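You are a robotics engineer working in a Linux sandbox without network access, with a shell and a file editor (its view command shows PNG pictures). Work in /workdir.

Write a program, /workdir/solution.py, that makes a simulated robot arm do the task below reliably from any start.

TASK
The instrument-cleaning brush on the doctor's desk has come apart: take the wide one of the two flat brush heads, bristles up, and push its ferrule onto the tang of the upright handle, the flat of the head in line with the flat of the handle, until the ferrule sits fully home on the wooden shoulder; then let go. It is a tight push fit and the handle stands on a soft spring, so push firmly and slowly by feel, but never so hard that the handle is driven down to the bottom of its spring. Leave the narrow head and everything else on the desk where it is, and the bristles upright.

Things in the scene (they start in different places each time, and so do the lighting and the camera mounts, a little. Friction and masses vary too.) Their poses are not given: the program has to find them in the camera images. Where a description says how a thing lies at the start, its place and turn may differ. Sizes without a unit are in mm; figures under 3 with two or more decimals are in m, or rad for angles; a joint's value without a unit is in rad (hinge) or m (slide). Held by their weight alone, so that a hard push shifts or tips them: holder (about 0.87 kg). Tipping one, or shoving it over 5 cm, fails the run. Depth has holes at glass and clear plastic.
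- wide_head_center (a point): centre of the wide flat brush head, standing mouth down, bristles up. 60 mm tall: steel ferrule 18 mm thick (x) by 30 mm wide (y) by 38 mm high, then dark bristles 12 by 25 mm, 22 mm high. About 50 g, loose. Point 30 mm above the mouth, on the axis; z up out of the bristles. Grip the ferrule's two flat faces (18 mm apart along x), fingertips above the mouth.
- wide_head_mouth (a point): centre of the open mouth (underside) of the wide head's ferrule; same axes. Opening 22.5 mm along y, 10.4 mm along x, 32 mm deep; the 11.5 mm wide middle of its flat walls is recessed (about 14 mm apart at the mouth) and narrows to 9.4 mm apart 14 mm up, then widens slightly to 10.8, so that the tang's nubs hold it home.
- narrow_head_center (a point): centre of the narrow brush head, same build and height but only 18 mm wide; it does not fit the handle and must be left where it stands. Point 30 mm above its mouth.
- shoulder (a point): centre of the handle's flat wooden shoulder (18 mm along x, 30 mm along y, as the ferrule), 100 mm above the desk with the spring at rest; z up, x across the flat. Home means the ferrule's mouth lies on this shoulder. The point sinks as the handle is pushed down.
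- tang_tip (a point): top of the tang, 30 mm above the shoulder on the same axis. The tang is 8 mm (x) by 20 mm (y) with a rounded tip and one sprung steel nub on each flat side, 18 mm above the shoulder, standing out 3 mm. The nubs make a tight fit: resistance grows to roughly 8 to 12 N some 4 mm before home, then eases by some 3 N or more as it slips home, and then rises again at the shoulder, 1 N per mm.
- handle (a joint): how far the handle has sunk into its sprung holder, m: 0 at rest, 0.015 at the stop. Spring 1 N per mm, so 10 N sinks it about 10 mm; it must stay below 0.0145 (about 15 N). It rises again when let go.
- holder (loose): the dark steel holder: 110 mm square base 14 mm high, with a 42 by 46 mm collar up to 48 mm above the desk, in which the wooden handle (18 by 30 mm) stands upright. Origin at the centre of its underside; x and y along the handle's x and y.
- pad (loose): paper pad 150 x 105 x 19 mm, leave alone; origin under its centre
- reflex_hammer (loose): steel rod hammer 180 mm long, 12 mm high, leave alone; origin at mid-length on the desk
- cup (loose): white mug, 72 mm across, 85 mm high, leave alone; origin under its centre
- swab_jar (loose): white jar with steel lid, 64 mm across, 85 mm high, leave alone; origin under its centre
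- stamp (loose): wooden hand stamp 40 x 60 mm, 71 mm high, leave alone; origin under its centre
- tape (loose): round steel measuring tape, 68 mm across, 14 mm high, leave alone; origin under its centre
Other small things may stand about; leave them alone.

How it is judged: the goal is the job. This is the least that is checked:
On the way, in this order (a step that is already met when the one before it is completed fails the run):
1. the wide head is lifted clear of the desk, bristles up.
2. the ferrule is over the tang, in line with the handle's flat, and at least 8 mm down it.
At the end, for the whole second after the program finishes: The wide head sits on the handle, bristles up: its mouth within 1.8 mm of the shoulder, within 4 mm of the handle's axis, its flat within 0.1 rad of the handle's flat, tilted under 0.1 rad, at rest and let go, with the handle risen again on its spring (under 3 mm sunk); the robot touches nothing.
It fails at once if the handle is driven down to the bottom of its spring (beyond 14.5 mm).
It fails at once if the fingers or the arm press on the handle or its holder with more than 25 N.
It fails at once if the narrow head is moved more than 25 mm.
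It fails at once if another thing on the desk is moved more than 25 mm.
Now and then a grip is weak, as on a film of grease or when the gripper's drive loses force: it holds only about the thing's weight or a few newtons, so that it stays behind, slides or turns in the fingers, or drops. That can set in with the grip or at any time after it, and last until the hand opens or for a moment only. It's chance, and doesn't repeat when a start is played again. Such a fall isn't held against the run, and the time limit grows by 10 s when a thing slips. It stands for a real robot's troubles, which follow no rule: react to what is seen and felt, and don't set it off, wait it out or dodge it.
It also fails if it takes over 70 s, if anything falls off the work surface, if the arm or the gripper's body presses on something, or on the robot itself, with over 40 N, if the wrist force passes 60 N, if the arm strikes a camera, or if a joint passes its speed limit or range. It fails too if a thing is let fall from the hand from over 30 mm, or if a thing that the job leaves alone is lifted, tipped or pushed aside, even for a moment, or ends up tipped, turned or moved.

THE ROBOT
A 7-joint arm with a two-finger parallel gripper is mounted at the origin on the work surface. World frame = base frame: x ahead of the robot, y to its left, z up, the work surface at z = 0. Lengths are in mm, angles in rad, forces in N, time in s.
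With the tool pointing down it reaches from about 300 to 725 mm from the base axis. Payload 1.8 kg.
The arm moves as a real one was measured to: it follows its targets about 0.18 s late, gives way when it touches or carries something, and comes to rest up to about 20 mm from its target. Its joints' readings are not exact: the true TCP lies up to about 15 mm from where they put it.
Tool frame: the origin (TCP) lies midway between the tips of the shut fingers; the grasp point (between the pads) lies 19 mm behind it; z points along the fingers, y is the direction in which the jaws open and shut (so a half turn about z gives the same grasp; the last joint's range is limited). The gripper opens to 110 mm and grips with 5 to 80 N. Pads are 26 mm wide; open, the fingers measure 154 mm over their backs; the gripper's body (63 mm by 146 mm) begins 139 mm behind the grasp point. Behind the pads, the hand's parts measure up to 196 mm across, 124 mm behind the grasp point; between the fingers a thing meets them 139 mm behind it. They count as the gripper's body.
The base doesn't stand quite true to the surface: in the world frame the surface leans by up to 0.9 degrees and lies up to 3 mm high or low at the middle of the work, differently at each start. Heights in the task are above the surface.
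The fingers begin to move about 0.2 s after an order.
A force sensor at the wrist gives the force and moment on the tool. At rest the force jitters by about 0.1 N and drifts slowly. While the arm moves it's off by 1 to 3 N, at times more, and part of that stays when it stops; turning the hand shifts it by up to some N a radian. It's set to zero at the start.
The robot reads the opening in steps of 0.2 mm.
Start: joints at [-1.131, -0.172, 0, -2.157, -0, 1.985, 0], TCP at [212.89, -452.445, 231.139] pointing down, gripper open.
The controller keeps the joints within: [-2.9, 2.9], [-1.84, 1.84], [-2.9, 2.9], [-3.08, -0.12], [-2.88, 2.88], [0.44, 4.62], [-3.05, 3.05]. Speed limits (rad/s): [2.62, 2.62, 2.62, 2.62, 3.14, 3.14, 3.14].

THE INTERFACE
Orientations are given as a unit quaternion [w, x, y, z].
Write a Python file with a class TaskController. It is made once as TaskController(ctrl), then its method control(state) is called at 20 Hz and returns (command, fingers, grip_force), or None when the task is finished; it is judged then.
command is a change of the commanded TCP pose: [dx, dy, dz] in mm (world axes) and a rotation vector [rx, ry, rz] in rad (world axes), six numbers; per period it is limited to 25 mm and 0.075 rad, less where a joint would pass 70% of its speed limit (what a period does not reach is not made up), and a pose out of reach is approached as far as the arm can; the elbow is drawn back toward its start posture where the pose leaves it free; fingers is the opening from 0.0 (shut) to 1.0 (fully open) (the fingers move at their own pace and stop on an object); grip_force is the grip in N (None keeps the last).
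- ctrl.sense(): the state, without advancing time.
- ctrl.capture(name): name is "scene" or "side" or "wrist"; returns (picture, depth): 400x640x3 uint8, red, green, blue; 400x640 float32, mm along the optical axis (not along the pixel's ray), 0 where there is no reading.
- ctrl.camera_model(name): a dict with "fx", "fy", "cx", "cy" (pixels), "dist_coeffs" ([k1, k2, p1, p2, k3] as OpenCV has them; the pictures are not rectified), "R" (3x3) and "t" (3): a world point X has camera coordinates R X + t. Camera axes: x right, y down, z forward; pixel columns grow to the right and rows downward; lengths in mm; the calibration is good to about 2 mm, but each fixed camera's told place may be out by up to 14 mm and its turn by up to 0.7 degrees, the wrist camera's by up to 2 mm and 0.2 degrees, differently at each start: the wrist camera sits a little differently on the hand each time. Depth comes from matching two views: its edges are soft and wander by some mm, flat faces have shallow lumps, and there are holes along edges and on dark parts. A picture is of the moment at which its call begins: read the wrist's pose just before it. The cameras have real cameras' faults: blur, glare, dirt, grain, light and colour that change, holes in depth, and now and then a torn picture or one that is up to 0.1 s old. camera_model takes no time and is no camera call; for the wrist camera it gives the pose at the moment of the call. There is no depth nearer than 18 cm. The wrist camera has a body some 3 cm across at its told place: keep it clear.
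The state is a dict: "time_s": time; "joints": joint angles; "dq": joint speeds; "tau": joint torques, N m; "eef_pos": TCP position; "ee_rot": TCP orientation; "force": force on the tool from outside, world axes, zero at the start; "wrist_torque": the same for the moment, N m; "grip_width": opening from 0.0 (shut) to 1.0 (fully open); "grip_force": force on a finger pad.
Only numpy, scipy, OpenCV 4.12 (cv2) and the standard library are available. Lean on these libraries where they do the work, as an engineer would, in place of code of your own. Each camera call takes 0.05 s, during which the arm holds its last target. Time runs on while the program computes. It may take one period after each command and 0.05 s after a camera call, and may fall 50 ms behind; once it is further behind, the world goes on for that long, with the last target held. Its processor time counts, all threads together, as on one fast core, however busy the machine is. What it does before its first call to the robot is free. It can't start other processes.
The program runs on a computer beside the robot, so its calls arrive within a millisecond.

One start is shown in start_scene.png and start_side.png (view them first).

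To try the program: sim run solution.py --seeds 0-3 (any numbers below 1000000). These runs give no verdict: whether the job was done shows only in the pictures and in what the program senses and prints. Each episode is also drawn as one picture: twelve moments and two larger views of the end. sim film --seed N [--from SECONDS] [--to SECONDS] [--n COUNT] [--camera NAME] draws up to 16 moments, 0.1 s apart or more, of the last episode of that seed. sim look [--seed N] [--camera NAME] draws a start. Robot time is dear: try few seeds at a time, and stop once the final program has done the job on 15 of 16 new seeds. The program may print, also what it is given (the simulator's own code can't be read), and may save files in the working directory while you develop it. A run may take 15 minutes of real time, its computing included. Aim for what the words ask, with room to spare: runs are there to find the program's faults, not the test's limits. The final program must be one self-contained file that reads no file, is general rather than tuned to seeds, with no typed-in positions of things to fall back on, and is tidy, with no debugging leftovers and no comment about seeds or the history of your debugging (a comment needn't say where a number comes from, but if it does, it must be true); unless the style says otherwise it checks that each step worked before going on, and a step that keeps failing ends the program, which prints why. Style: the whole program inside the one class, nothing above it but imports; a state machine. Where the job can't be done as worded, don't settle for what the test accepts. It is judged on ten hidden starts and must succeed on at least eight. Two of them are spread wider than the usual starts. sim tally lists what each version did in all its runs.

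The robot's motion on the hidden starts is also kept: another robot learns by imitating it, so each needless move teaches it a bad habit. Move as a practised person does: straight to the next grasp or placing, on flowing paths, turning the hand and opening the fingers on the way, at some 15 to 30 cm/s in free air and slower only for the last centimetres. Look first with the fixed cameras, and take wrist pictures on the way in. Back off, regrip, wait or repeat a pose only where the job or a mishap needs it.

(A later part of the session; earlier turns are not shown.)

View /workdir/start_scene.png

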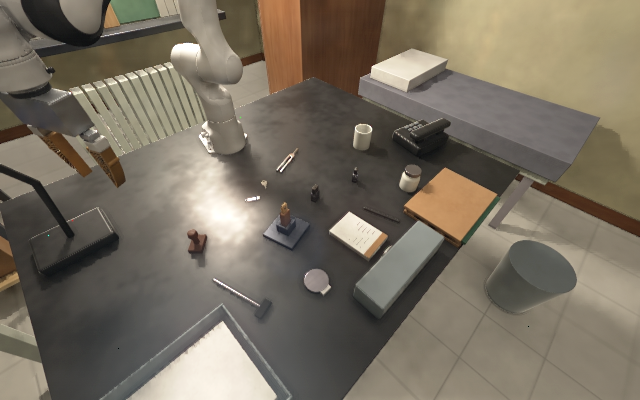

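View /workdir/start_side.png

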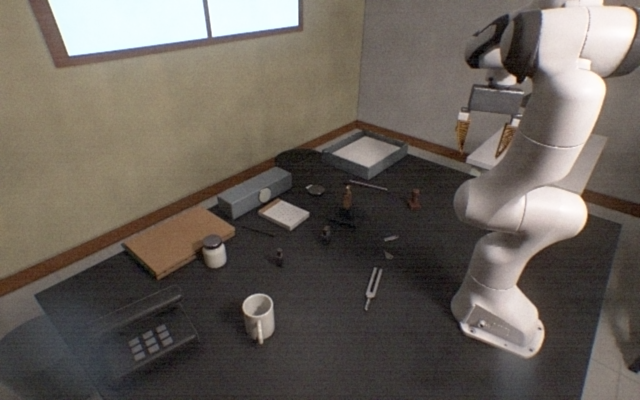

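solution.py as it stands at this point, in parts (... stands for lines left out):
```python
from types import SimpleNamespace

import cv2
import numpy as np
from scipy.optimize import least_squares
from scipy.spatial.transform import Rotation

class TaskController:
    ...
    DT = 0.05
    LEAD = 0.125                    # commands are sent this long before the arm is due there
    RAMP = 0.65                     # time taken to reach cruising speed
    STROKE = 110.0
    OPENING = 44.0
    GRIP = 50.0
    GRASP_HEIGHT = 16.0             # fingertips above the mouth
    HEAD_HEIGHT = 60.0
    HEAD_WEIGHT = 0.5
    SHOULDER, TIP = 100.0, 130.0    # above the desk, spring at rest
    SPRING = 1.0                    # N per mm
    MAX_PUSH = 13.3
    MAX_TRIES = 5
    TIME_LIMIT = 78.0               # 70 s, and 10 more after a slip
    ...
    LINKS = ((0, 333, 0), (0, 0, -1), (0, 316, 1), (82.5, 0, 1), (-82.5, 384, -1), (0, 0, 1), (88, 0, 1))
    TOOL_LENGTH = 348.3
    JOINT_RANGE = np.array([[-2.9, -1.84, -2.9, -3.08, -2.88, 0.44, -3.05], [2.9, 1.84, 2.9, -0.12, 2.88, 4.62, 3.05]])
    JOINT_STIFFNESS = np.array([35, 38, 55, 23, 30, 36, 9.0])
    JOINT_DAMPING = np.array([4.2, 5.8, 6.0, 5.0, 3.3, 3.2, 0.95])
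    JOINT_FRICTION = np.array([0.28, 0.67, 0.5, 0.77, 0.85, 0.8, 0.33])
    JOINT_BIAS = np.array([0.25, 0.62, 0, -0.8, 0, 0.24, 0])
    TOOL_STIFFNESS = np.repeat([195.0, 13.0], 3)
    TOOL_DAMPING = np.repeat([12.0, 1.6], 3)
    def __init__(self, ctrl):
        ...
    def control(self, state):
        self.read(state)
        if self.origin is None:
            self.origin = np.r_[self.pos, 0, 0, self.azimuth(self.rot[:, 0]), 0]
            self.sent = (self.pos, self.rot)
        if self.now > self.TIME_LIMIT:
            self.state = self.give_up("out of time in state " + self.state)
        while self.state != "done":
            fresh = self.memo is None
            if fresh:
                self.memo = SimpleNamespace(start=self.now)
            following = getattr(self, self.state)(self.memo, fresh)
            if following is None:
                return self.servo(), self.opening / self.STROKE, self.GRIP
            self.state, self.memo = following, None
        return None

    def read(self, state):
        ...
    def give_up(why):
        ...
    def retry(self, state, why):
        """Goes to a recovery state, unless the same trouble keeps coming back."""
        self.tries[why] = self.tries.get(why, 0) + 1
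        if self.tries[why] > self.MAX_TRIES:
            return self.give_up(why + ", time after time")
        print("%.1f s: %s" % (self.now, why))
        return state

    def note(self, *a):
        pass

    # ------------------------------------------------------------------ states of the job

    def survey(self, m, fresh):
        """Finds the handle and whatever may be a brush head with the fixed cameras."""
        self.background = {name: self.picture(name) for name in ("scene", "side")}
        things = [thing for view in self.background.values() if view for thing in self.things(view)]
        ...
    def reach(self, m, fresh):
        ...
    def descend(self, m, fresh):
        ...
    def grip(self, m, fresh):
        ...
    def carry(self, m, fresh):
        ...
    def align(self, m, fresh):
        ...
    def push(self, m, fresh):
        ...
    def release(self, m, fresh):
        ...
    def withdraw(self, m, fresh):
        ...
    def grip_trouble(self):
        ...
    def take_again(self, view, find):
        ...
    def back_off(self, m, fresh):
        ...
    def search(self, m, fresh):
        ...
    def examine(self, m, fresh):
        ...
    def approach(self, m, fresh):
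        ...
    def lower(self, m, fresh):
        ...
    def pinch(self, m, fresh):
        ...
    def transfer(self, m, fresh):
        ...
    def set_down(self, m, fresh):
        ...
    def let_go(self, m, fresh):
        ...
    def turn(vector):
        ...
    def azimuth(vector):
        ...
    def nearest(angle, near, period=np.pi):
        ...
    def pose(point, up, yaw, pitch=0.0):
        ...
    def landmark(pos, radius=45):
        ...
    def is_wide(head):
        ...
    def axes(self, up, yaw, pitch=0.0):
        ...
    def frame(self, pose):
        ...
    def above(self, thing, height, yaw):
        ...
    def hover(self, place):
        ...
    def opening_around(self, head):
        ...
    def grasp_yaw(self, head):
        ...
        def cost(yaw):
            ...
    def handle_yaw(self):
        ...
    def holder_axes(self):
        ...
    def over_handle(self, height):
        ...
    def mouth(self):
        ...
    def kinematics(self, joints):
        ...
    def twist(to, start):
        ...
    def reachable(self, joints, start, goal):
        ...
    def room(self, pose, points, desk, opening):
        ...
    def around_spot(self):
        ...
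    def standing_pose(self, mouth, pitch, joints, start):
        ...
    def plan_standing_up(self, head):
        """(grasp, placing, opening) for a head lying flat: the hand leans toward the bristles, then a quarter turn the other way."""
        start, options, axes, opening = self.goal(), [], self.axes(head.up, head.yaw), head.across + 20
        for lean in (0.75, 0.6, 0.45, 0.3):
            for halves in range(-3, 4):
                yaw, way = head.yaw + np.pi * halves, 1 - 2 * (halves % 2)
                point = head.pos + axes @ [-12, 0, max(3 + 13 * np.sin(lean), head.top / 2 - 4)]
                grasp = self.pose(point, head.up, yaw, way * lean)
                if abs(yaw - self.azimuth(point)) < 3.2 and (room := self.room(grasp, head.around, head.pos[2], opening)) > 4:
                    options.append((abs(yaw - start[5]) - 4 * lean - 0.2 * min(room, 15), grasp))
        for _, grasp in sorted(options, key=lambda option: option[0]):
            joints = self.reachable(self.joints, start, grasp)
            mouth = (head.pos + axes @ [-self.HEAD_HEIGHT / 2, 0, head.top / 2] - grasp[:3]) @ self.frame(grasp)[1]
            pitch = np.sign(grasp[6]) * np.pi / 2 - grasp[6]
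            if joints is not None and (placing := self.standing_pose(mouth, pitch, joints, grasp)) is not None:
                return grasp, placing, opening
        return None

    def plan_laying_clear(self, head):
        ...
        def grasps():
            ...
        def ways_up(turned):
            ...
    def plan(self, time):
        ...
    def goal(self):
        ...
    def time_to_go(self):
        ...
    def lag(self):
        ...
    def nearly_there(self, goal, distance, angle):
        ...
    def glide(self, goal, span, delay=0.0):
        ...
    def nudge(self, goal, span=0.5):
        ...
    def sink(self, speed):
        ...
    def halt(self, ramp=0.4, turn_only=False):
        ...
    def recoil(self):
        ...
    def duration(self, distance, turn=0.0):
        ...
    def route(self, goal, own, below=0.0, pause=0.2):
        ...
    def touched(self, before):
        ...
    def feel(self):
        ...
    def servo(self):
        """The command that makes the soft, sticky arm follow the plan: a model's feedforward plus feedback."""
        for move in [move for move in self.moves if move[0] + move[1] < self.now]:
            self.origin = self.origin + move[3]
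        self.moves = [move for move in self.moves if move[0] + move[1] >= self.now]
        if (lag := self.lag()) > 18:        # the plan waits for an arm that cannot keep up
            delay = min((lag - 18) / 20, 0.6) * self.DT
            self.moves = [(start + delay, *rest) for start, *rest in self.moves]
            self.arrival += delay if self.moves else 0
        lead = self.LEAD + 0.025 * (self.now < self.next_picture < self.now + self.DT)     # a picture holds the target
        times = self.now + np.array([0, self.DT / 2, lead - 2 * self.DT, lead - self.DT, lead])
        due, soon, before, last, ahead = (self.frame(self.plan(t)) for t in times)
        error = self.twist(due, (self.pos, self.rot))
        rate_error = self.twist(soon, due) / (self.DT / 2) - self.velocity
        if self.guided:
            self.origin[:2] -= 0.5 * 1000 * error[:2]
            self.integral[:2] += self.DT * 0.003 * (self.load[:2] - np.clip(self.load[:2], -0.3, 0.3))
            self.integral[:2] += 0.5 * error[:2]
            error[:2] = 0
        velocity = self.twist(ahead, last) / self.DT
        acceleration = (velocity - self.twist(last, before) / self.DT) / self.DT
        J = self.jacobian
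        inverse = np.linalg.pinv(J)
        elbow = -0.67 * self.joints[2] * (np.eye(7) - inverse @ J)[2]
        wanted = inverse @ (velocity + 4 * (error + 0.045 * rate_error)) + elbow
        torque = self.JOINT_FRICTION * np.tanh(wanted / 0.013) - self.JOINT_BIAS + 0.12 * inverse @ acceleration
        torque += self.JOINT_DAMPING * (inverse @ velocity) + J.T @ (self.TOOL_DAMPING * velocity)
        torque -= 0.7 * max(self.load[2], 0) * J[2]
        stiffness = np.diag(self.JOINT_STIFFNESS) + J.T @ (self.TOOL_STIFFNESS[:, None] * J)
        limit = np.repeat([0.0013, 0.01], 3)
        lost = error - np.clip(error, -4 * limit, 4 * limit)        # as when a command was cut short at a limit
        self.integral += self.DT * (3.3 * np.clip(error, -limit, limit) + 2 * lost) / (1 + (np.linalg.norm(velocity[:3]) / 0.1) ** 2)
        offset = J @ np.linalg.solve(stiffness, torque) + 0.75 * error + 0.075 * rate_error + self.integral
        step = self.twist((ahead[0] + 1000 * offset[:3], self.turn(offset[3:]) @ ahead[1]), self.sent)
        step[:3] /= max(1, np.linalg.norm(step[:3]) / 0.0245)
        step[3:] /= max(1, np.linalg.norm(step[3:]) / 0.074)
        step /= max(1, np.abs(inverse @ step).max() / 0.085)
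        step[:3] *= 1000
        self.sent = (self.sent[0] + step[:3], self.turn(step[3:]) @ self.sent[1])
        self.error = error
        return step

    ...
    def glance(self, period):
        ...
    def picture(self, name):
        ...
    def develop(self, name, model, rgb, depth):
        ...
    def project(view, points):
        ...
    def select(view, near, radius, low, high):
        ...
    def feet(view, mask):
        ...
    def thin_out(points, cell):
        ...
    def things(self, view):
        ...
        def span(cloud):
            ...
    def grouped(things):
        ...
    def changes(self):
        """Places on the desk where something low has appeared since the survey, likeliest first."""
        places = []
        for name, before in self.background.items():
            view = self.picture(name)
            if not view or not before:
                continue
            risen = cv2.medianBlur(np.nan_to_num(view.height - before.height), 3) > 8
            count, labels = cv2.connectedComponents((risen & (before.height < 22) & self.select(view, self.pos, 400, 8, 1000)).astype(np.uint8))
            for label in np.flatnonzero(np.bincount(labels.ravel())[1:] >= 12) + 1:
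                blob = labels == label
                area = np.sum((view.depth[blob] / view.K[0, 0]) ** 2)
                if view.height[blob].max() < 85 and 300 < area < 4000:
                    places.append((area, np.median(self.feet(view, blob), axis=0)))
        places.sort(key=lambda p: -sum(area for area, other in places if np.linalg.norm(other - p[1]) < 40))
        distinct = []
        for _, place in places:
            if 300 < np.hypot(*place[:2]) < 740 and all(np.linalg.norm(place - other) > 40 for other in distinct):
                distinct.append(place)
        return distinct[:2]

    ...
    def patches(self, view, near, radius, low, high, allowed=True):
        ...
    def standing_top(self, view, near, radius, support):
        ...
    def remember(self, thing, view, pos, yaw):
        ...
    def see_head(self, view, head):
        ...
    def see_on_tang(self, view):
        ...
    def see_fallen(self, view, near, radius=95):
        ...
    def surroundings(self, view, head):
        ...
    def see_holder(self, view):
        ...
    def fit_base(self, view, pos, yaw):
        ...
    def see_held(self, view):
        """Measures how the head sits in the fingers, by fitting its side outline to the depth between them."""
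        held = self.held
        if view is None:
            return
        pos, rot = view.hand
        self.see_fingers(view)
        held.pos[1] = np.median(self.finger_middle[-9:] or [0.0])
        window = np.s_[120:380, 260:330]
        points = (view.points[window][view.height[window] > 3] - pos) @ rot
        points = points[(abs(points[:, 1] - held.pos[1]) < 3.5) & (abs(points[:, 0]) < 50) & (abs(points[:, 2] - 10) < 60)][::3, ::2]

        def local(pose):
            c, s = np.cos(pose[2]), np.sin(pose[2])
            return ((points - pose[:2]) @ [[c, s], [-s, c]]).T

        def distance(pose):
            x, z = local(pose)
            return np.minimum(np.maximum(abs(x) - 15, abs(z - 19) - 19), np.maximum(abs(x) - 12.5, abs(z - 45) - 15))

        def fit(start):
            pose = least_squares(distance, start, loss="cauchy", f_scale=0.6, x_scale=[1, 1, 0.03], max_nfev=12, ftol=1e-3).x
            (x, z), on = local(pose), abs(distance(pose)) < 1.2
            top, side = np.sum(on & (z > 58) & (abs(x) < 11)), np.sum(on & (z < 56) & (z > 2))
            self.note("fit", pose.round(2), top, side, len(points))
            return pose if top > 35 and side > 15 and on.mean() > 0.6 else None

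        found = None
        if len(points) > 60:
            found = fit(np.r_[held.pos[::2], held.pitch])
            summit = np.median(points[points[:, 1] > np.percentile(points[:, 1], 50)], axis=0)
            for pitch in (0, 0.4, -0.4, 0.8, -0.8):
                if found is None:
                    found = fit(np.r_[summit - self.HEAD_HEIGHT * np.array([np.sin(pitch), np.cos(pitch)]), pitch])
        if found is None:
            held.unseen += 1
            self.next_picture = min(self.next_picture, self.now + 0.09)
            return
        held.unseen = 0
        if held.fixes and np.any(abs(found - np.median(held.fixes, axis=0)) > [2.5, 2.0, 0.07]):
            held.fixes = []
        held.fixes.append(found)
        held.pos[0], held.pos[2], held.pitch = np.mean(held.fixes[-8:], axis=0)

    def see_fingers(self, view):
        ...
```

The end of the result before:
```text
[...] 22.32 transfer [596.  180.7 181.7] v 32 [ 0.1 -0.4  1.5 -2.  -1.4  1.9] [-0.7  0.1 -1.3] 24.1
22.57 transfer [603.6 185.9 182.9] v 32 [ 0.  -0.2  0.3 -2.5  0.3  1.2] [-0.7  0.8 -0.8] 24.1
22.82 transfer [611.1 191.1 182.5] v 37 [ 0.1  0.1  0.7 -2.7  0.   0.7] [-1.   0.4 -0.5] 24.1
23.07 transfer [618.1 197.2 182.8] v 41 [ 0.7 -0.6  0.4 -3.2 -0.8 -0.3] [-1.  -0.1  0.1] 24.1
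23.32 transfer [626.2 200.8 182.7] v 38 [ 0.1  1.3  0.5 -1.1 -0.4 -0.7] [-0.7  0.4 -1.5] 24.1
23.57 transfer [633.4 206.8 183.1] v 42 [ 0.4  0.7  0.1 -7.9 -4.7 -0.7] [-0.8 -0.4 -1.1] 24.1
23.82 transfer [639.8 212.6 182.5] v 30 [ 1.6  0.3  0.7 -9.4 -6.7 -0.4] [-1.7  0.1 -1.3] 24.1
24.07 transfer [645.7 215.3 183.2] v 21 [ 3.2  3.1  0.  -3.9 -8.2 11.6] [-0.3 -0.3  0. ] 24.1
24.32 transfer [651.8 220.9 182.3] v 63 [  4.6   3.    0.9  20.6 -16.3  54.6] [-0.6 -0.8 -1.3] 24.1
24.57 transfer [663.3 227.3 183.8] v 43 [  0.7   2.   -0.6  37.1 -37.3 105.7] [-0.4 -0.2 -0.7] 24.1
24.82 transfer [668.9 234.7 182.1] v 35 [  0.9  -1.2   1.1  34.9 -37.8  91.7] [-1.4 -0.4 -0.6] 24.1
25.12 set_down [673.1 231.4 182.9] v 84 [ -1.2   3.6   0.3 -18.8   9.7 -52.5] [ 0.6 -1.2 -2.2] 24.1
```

```bash
cd /workdir && cp solution.py master.py && cat > strip.py <<'E'
import re,ast
s=open('master.py').read()
s=s.replace('''    def note(self, *a):
        pass

''','')
s=''.join(l for l in s.splitlines(True) if not re.match(r'\s*(self\.note\(|self\.dbg =|self\.error = )',l))
open('solution.py','w').write(s)
t=ast.parse(s)
st={n.attr for n in ast.walk(t) if isinstance(n,ast.Attribute) and isinstance(n.ctx,ast.Store)}|{k.arg for n in ast.walk(t) if isinstance(n,ast.Call) and getattr(n.func,'id','')=='SimpleNamespace' for k in n.keywords}
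cl=t.body[-1]
st|={n.name for n in cl.body if isinstance(n,ast.FunctionDef)}|{x.id for n in cl.body if isinstance(n,ast.Assign) for x in ast.walk(n.targets[0]) if isinstance(x,ast.Name)}
ld={n.attr for n in ast.walk(t) if isinstance(n,ast.Attribute) and isinstance(n.ctx,ast.Load)}|{n.value for n in ast.walk(t) if isinstance(n,ast.Constant)}
print('unused',st-ld)
for f in cl.body:
    if isinstance(f,ast.FunctionDef):
        a={n.id for n in ast.walk(f) if isinstance(n,ast.Name) and isinstance(n.ctx,ast.Store)}-{n.id for n in ast.walk(f) if isinstance(n,ast.Name) and isinstance(n.ctx,ast.Load)}-{'_'}
        if a: print(f.name,a)
print([ (i+1,len(l)) for i,l in enumerate(s.splitlines()) if len(l)>130])
E
python3 strip.py; sed -n 1,190p solution.py
```

```text
unused {'control', '__init__'}
changes {'count'}
[(673, 133), (846, 133), (972, 144), (1135, 133)]
from types import SimpleNamespace

import cv2
import numpy as np
from scipy.optimize import least_squares
from scipy.spatial.transform import Rotation


class TaskController:
    """Pushes the wide brush head onto the tang of the sprung handle.

    A state machine. Each state is a method that returns the next state's name, or None to stay:

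        survey -> reach -> descend -> grip -> carry -> align -> push -> release -> withdraw
        after mishaps:  back_off (missed the tang),  search -> examine (head lost),
                        approach -> lower -> pinch -> transfer -> set_down -> let_go (head fallen over)

    Units are mm, rad, N and s. The frames of the hand, the head and the holder all have x along the
    wide side, y across the flat and z up; the hand's is the tool frame turned over about x.
    A planned pose is [x, y, z, lean of the desk's normal in x, in y, yaw, pitch].
    """

    DT = 0.05
    LEAD = 0.125                    # commands are sent this long before the arm is due there
    RAMP = 0.65                     # time taken to reach cruising speed
    STROKE = 110.0
    OPENING = 44.0
    GRIP = 50.0
    GRASP_HEIGHT = 16.0             # fingertips above the mouth
    HEAD_HEIGHT = 60.0
    HEAD_WEIGHT = 0.5
    SHOULDER, TIP = 100.0, 130.0    # above the desk, spring at rest
    SPRING = 1.0                    # N per mm
    MAX_PUSH = 13.3
    MAX_TRIES = 5
    TIME_LIMIT = 78.0               # 70 s, and 10 more after a slip

    # The arm: links as (a, d, quarter turns of twist), and an approximate model of its soft drives in SI units.
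    LINKS = ((0, 333, 0), (0, 0, -1), (0, 316, 1), (82.5, 0, 1), (-82.5, 384, -1), (0, 0, 1), (88, 0, 1))
    TOOL_LENGTH = 348.3
    JOINT_RANGE = np.array([[-2.9, -1.84, -2.9, -3.08, -2.88, 0.44, -3.05], [2.9, 1.84, 2.9, -0.12, 2.88, 4.62, 3.05]])
    JOINT_STIFFNESS = np.array([35, 38, 55, 23, 30, 36, 9.0])
    JOINT_DAMPING = np.array([4.2, 5.8, 6.0, 5.0, 3.3, 3.2, 0.95])
    JOINT_FRICTION = np.array([0.28, 0.67, 0.5, 0.77, 0.85, 0.8, 0.33])
    JOINT_BIAS = np.array([0.25, 0.62, 0, -0.8, 0, 0.24, 0])
    TOOL_STIFFNESS = np.repeat([195.0, 13.0], 3)
    TOOL_DAMPING = np.repeat([12.0, 1.6], 3)

    def __init__(self, ctrl):
        self.ctrl = ctrl
        self.state, self.memo = "survey", None
        self.tries = {}
        self.opening = self.STROKE
        self.holder = self.head = self.held = None
        self.candidates = []
        self.spot = None                # where the wide head stood at first
        self.background, self.obstacles = {}, None
        self.places, self.fallen, self.placing = [], None, None
        self.on_tang = False
        self.seated = False
        self.aim_offset = np.zeros(3)
        self.force_zero = np.zeros(3)
        self.finger_middle = []
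        self.rays = {}
        self.next_picture = 0.0
        self.origin = None              # the plan is origin + overlapping moves + a steady creep
        self.moves, self.arrival = [], 0.0
        self.creep = np.zeros(7)
        self.integral = np.zeros(6)
        self.load = np.zeros(3)         # smoothed contact force while on the tang
        self.guided = False             # whether the tang, not the plan, sets the sideways position
        self.now = 0.0

    def control(self, state):
        self.read(state)
        if self.origin is None:
            self.origin = np.r_[self.pos, 0, 0, self.azimuth(self.rot[:, 0]), 0]
            self.sent = (self.pos, self.rot)
        if self.now > self.TIME_LIMIT:
            self.state = self.give_up("out of time in state " + self.state)
        while self.state != "done":
            fresh = self.memo is None
            if fresh:
                self.memo = SimpleNamespace(start=self.now)
            following = getattr(self, self.state)(self.memo, fresh)
            if following is None:
                return self.servo(), self.opening / self.STROKE, self.GRIP
            self.state, self.memo = following, None
        return None

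    def read(self, state):
        if self.origin is not None:
            self.origin = self.origin + self.creep * (state["time_s"] - self.now)
        self.now = state["time_s"]
        self.joints = np.array(state["joints"])
        self.pos = np.array(state["eef_pos"])
        self.rot = Rotation.from_quat(state["ee_rot"], scalar_first=True).as_matrix() * [1, -1, -1]
        self.force = np.array(state["force"])
        self.width = state["grip_width"] * self.STROKE
        self.jacobian = self.kinematics(self.joints)[2]
        self.velocity = self.jacobian @ state["dq"]
        self.speed = 1000 * np.linalg.norm(self.velocity[:3])

    @staticmethod
    def give_up(why):
        print("Giving up:", why)
        return "done"

    def retry(self, state, why):
        """Goes to a recovery state, unless the same trouble keeps coming back."""
        self.tries[why] = self.tries.get(why, 0) + 1
        if self.tries[why] > self.MAX_TRIES:
            return self.give_up(why + ", time after time")
        print("%.1f s: %s" % (self.now, why))
        return state

    # ------------------------------------------------------------------ states of the job

    def survey(self, m, fresh):
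        """Finds the handle and whatever may be a brush head with the fixed cameras."""
        self.background = {name: self.picture(name) for name in ("scene", "side")}
        things = [thing for view in self.background.values() if view for thing in self.things(view)]
        handles = [t for t in things if 95 < t.top < 142 and t.crown < 55]
        taller = self.grouped(t for t in things if 64 < t.top < 95 and t.crown < 90 and np.hypot(*t.foot[:2]) < 790)
        heads = self.grouped(t for t in things if 42 < t.top <= 64 and t.size < 55 and t.area > 280)
        heads = [h for h in heads if all(np.linalg.norm(h.foot - t.foot) > 30 for t in taller)]
        if not handles or not heads + taller:
            return self.retry("survey", "the handle or the heads are not to be seen")
        self.holder = self.landmark(max(handles, key=lambda t: t.top).foot)
        heads.sort(key=lambda t: -t.area)
        taller = sorted(taller, key=lambda t: np.linalg.norm(t.foot - (heads + taller)[0].foot))
        # Seen from afar, a head may merge with a taller neighbour; so those are looked at too, last of all.
        self.candidates = [self.landmark(t.foot) for t in heads] + [self.landmark(t.foot, 120) for t in taller]
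        self.obstacles = np.vstack([t.cloud for t in things])
        return "reach"

    def reach(self, m, fresh):
        """Flies to the likeliest head, while wrist pictures tell which one is wide and how it is turned."""
        if fresh:
            m.aim = None
        elif view := self.glance(0.3 if m.aim[1] or np.linalg.norm(self.head.pos - self.pos) > 450 else 0.2):
            self.see_holder(view)
            for candidate in self.candidates:
                if np.linalg.norm((candidate.pos - self.pos)[:2]) < 500:
                    self.see_head(view, candidate)
                if self.is_wide(candidate):
                    break
        self.candidates = [c for c in self.candidates if len(c.lengths) < 3 or self.is_wide(c)]
        if not self.candidates:
            return self.retry("survey", "none of the heads is the wide one")
        self.head = head = max(self.candidates, key=lambda c: (self.is_wide(c), not c.lengths))
        wide = self.is_wide(head)
        if m.aim != (id(head), wide):
            if m.aim:
                self.halt(self.RAMP, turn_only=m.aim[0] == id(head))
            m.aim, m.height = (id(head), wide), self.hover(head.pos)
            travel = head.pos - self.pos
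            if wide:
                yaw = self.grasp_yaw(head)
            elif np.linalg.norm(travel[:2]) > 150:      # sideways on, the fingers don't hide what lies ahead
                yaw = self.nearest(self.azimuth(travel) - np.pi / 2, self.azimuth(head.pos) - 0.5)
            else:
                yaw = self.goal()[5]
            self.route(self.above(head, m.height, yaw), head.pos)
        goal = self.above(head, m.height, self.nearest(head.yaw, self.goal()[5]) if wide else self.goal()[5])
        self.nudge(goal)
        if wide:
            self.opening = self.OPENING
            if self.nearly_there(goal, 15, 0.25):
                self.spot = head.pos.copy() if self.spot is None else self.spot
                return "descend"
        elif self.time_to_go() < -1.2:
            self.candidates = [c for c in self.candidates if c is not head]

    def descend(self, m, fresh):
        """Lowers the open fingers around the ferrule."""
        head = self.head
        if not self.on_tang and (view := self.glance(0.2)):
            self.see_head(view, head)
        goal = self.above(head, self.GRASP_HEIGHT, self.nearest(head.yaw, self.goal()[5]))
        if fresh:
            m.force = self.force
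            self.glide(goal, 0.14 * np.sqrt(np.linalg.norm((goal - self.goal())[:3]) + 10))
        self.nudge(goal, 0.4)
        self.opening = self.opening_around(head)
        if self.touched(m.force):
            self.recoil()
            return self.retry("withdraw" if self.on_tang else "search", "the fingers met something on the way down")
        if np.linalg.norm(self.pos - goal[:3]) < (2 if self.on_tang else 4) and self.speed < 50:
            return "grip"
```

```bash
cd /workdir && cp master.py solution.py && cat > e25.py <<'E'
exec(open('ed.py').read())
R('''            self.see_head(view, head)
        goal = self.above(head, self.GRASP''','''            self.see_head(view, head)
            if not self.is_wide(head):
                self.halt()
                self.spot = None
                return self.retry("reach", "from close by, this is the narrow head")
        goal = self.above(head, self.GRASP''')
R('''            count, labels = cv2.connectedComponents((risen & (before.height < 22) & self.select(view, self.pos, 400, 8, 1000)).astype(np.uint8))
''','''            risen &= (before.height < 22) & self.select(view, self.pos, 400, 8, 1000)
            labels = cv2.connectedComponents(risen.astype(np.uint8))[1]
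''')
R('''        self.integral += self.DT * (3.3 * np.clip(error, -limit, limit) + 2 * lost) / (1 + (np.linalg.norm(velocity[:3]) / 0.1) ** 2)
''','''        haste = (np.linalg.norm(velocity[:3]) / 0.1) ** 2
        self.integral += self.DT * (3.3 * np.clip(error, -limit, limit) + 2 * lost) / (1 + haste)
''')
R('''        points = points[(abs(points[:, 1] - held.pos[1]) < 3.5) & (abs(points[:, 0]) < 50) & (abs(points[:, 2] - 10) < 60)][::3, ::2]
''','''        points = points[np.all(abs(points - [0, held.pos[1], 10]) < [50, 3.5, 60], axis=1)][::3, ::2]
''')
R('''for a head lying flat: the hand leans toward the bristles, then a quarter turn the other way."""''','''for a head lying flat: the hand leans toward the bristles, then a quarter turn back."""''')
W()
E
python3 e25.py; cp solution.py master.py; python3 strip.py; grep -n "note\|dbg\|seed" solution.py; sim run solution.py --seeds 100-103
```

```text
unused {'control', '__init__'}
[]
seed 100: ran (12.8 s)
  peaks (forces smoothed over 0.04 s; joint_speed as a share of its limit): {'wrist_N': 11.47, 'joint_speed': 0.4}
  printed:
    The wide head sits home: its mouth is seen -0.8 mm from the shoulder.
seed 101: ran (13.5 s, 0.05 s of it while the program computed)
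  peaks (forces smoothed over 0.04 s; joint_speed as a share of its limit): {'wrist_N': 9.85, 'joint_speed': 0.51}
  printed:
    The wide head sits home: its mouth is seen -0.4 mm from the shoulder.
seed 102: ran (13.55 s)
  peaks (forces smoothed over 0.04 s; joint_speed as a share of its limit): {'wrist_N': 7.86, 'joint_speed': 0.38}
  printed:
    The wide head sits home: its mouth is seen -1.4 mm from the shoulder.
seed 103: ran (12.5 s)
  peaks (forces smoothed over 0.04 s; joint_speed as a share of its limit): {'wrist_N': 8.35, 'joint_speed': 0.56}
  printed:
    The wide head sits home: its mouth is seen +0.5 mm from the shoulder.
seed 100 drawn, picture: /workdir/pics/film_44_100.png
seed 101 drawn, picture: /workdir/pics/film_44_101.png
seed 102 drawn, picture: /workdir/pics/film_44_102.png
seed 103 drawn, picture: /workdir/pics/film_44_103.png
4 run
```

View /workdir/pics/film_44_102.png

```bash
cd /workdir && sim run solution.py --seeds 104-109
```

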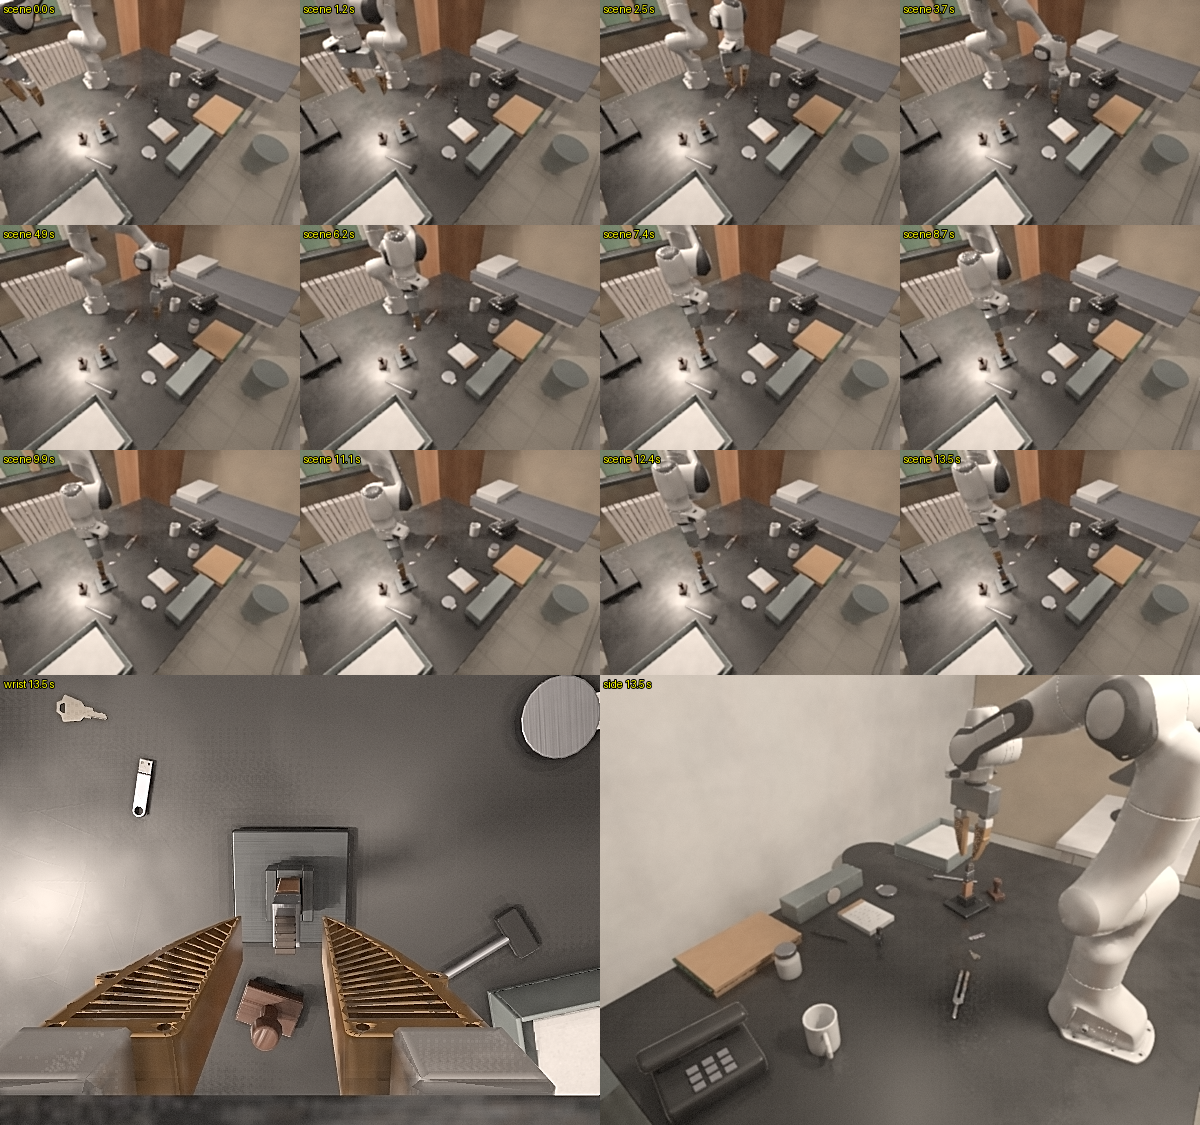

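```text
seed 104: ran (12.45 s)
  peaks (forces smoothed over 0.04 s; joint_speed as a share of its limit): {'wrist_N': 9.01, 'joint_speed': 0.42}
  printed:
    The wide head sits home: its mouth is seen +0.2 mm from the shoulder.
seed 105: ran (13.45 s)
  peaks (forces smoothed over 0.04 s; joint_speed as a share of its limit): {'wrist_N': 11.17, 'joint_speed': 0.52}
  printed:
    The wide head sits home: its mouth is seen -0.7 mm from the shoulder.
seed 106: ran (12.55 s)
  peaks (forces smoothed over 0.04 s; joint_speed as a share of its limit): {'wrist_N': 9.89, 'joint_speed': 0.56}
  printed:
    The wide head sits home: its mouth is seen +0.2 mm from the shoulder.
seed 107: ran (13.9 s)
  peaks (forces smoothed over 0.04 s; joint_speed as a share of its limit): {'wrist_N': 11.98, 'joint_speed': 0.43}
  printed:
    The wide head sits home: its mouth is seen -0.5 mm from the shoulder.
seed 108: ran (13.0 s)
  peaks (forces smoothed over 0.04 s; joint_speed as a share of its limit): {'wrist_N': 9.75, 'joint_speed': 0.44}
  printed:
    The wide head sits home: its mouth is seen -0.5 mm from the shoulder.
seed 109: ran (12.8 s)
  peaks (forces smoothed over 0.04 s; joint_speed as a share of its limit): {'wrist_N': 8.53, 'joint_speed': 0.45}
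  printed:
    The wide head sits home: its mouth is seen -0.2 mm from the shoulder.
seed 104 drawn, picture: /workdir/pics/film_50_104.png
seed 105 drawn, picture: /workdir/pics/film_50_105.png
seed 106 drawn, picture: /workdir/pics/film_50_106.png
seed 107 drawn, picture: /workdir/pics/film_50_107.png
seed 108 drawn, picture: /workdir/pics/film_50_108.png
seed 109 drawn, picture: /workdir/pics/film_50_109.png
6 run
```

```bash
cd /workdir && sim run solution.py --seeds 110-115; sim tally | tail -4
```

```text
seed 110: ran (13.0 s)
  peaks (forces smoothed over 0.04 s; joint_speed as a share of its limit): {'wrist_N': 9.69, 'joint_speed': 0.4}
  printed:
    The wide head sits home: its mouth is seen -0.6 mm from the shoulder.
seed 111: ran (12.25 s, 0.05 s of it while the program computed)
  peaks (forces smoothed over 0.04 s; joint_speed as a share of its limit): {'wrist_N': 8.31, 'joint_speed': 0.27}
  printed:
    The wide head sits home: its mouth is seen -1.1 mm from the shoulder.
seed 112: ran (12.65 s)
  peaks (forces smoothed over 0.04 s; joint_speed as a share of its limit): {'wrist_N': 11.43, 'joint_speed': 0.49}
  printed:
    The wide head sits home: its mouth is seen +0.6 mm from the shoulder.
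seed 113: ran (13.95 s)
  peaks (forces smoothed over 0.04 s; joint_speed as a share of its limit): {'wrist_N': 8.94, 'joint_speed': 0.48}
  printed:
    The wide head sits home: its mouth is seen +0.0 mm from the shoulder.
seed 114: ran (13.15 s)
  peaks (forces smoothed over 0.04 s; joint_speed as a share of its limit): {'wrist_N': 10.88, 'joint_speed': 0.43}
  printed:
    The wide head sits home: its mouth is seen -0.1 mm from the shoulder.
seed 115: ran (14.3 s)
  peaks (forces smoothed over 0.04 s; joint_speed as a share of its limit): {'wrist_N': 7.77, 'joint_speed': 0.44}
  printed:
    The wide head sits home: its mouth is seen +0.0 mm from the shoulder.
seed 110 drawn, picture: /workdir/pics/film_56_110.png
seed 111 drawn, picture: /workdir/pics/film_56_111.png
seed 112 drawn, picture: /workdir/pics/film_56_112.png
seed 113 drawn, picture: /workdir/pics/film_56_113.png
seed 114 drawn, picture: /workdir/pics/film_56_114.png
seed 115 drawn, picture: /workdir/pics/film_56_115.png
6 run
version 11, dev.py: 2 runs, on seeds 26-27; peak wrist force 11 N, highest fall 0 mm, largest shift of a thing to be left alone 0 mm
version 12, dev.py: 2 runs, on seeds 27-28; peak wrist force 10 N, highest fall 0 mm, largest shift of a thing to be left alone 0 mm
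version 13, dev.py: 3 runs, on seeds 29-31; peak wrist force 11 N, highest fall 109 mm, largest shift of a thing to be left alone 0 mm
version 14, solution.py as it stands: 16 runs, on seeds 100-115; peak wrist force 12 N, highest fall 0 mm, largest shift of a thing to be left alone 0 mm
```

View /workdir/pics/film_56_112.png

```bash
cd /workdir && sim tally | sed -n 9,11p; grep -n "open(\|#" solution.py | grep -v -- "-----"; wc -l solution.py
```

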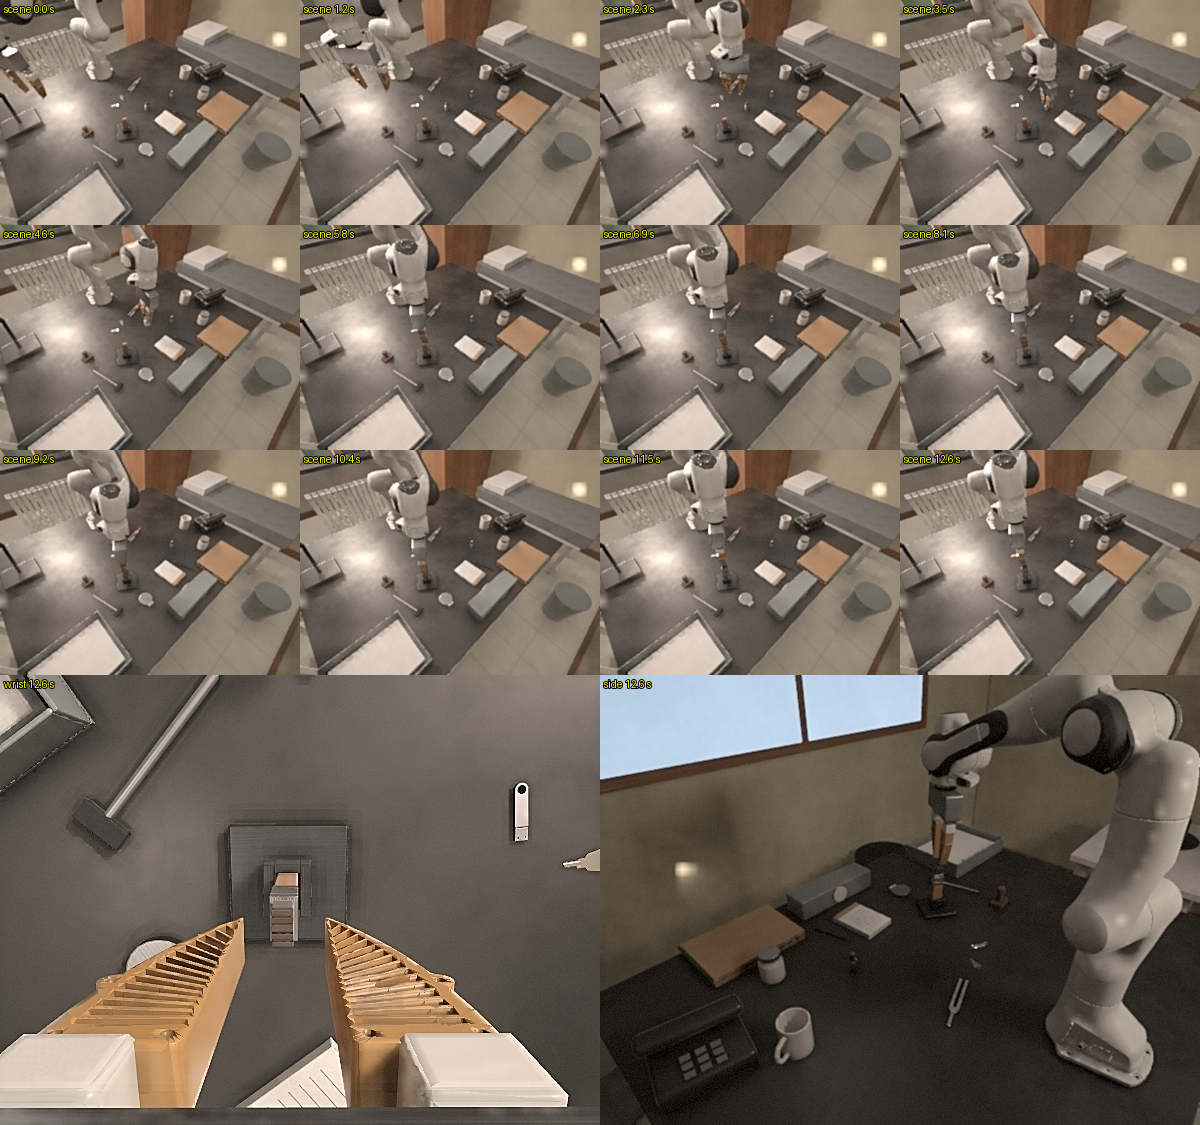

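```text
version 10, dev.py: 2 runs, on seeds 14,23; peak wrist force 12 N, highest fall 78 mm, largest shift of a thing to be left alone 0 mm
version 11, dev.py: 2 runs, on seeds 26-27; peak wrist force 11 N, highest fall 0 mm, largest shift of a thing to be left alone 0 mm
version 12, dev.py: 2 runs, on seeds 27-28; peak wrist force 10 N, highest fall 0 mm, largest shift of a thing to be left alone 0 mm
24:    LEAD = 0.125                    # commands are sent this long before the arm is due there
25:    RAMP = 0.65                     # time taken to reach cruising speed
29:    GRASP_HEIGHT = 16.0             # fingertips above the mouth
32:    SHOULDER, TIP = 100.0, 130.0    # above the desk, spring at rest
33:    SPRING = 1.0                    # N per mm
36:    TIME_LIMIT = 78.0               # 70 s, and 10 more after a slip
38:    # The arm: links as (a, d, quarter turns of twist), and an approximate model of its soft drives in SI units.
56:        self.spot = None                # where the wide head stood at first
66:        self.origin = None              # the plan is origin + overlapping moves + a steady creep
70:        self.load = np.zeros(3)         # smoothed contact force while on the tang
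71:        self.guided = False             # whether the tang, not the plan, sets the sideways position
132:        # Seen from afar, a head may merge with a taller neighbour; so those are looked at too, last of all.
160:            elif np.linalg.norm(travel[:2]) > 150:      # sideways on, the fingers don't hide what lies ahead
277:        gap = height - self.SHOULDER + force / self.SPRING      # mouth above the sinking shoulder
507:            if view := self.picture("wrist"):       # the desk as the hand now sees it
824:        if (lag := self.lag()) > 18:        # the plan waits for an arm that cannot keep up
828:        lead = self.LEAD + 0.025 * (self.now < self.next_picture < self.now + self.DT)     # a picture holds the target
849:        lost = error - np.clip(error, -4 * limit, 4 * limit)        # as when a command was cut short at a limit
898:        if name != "wrist":     # the fixed cameras' depth is scaled so as to put the desk at z = 0 mid-way out
1046:        for support in (0.0, 14.0, 19.0):       # the desk, the holder's base, the pad
1063:                yaw = self.nearest(top.yaw + np.pi * (ahead > behind), 0, 2 * np.pi)    # toward the thinner bristles
1105:            rim[:, 2] = np.where(normals @ ((view.eye - pos) @ rot) > 55, 7, 14)    # mid-way up a side that is in view
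1188 solution.py
```

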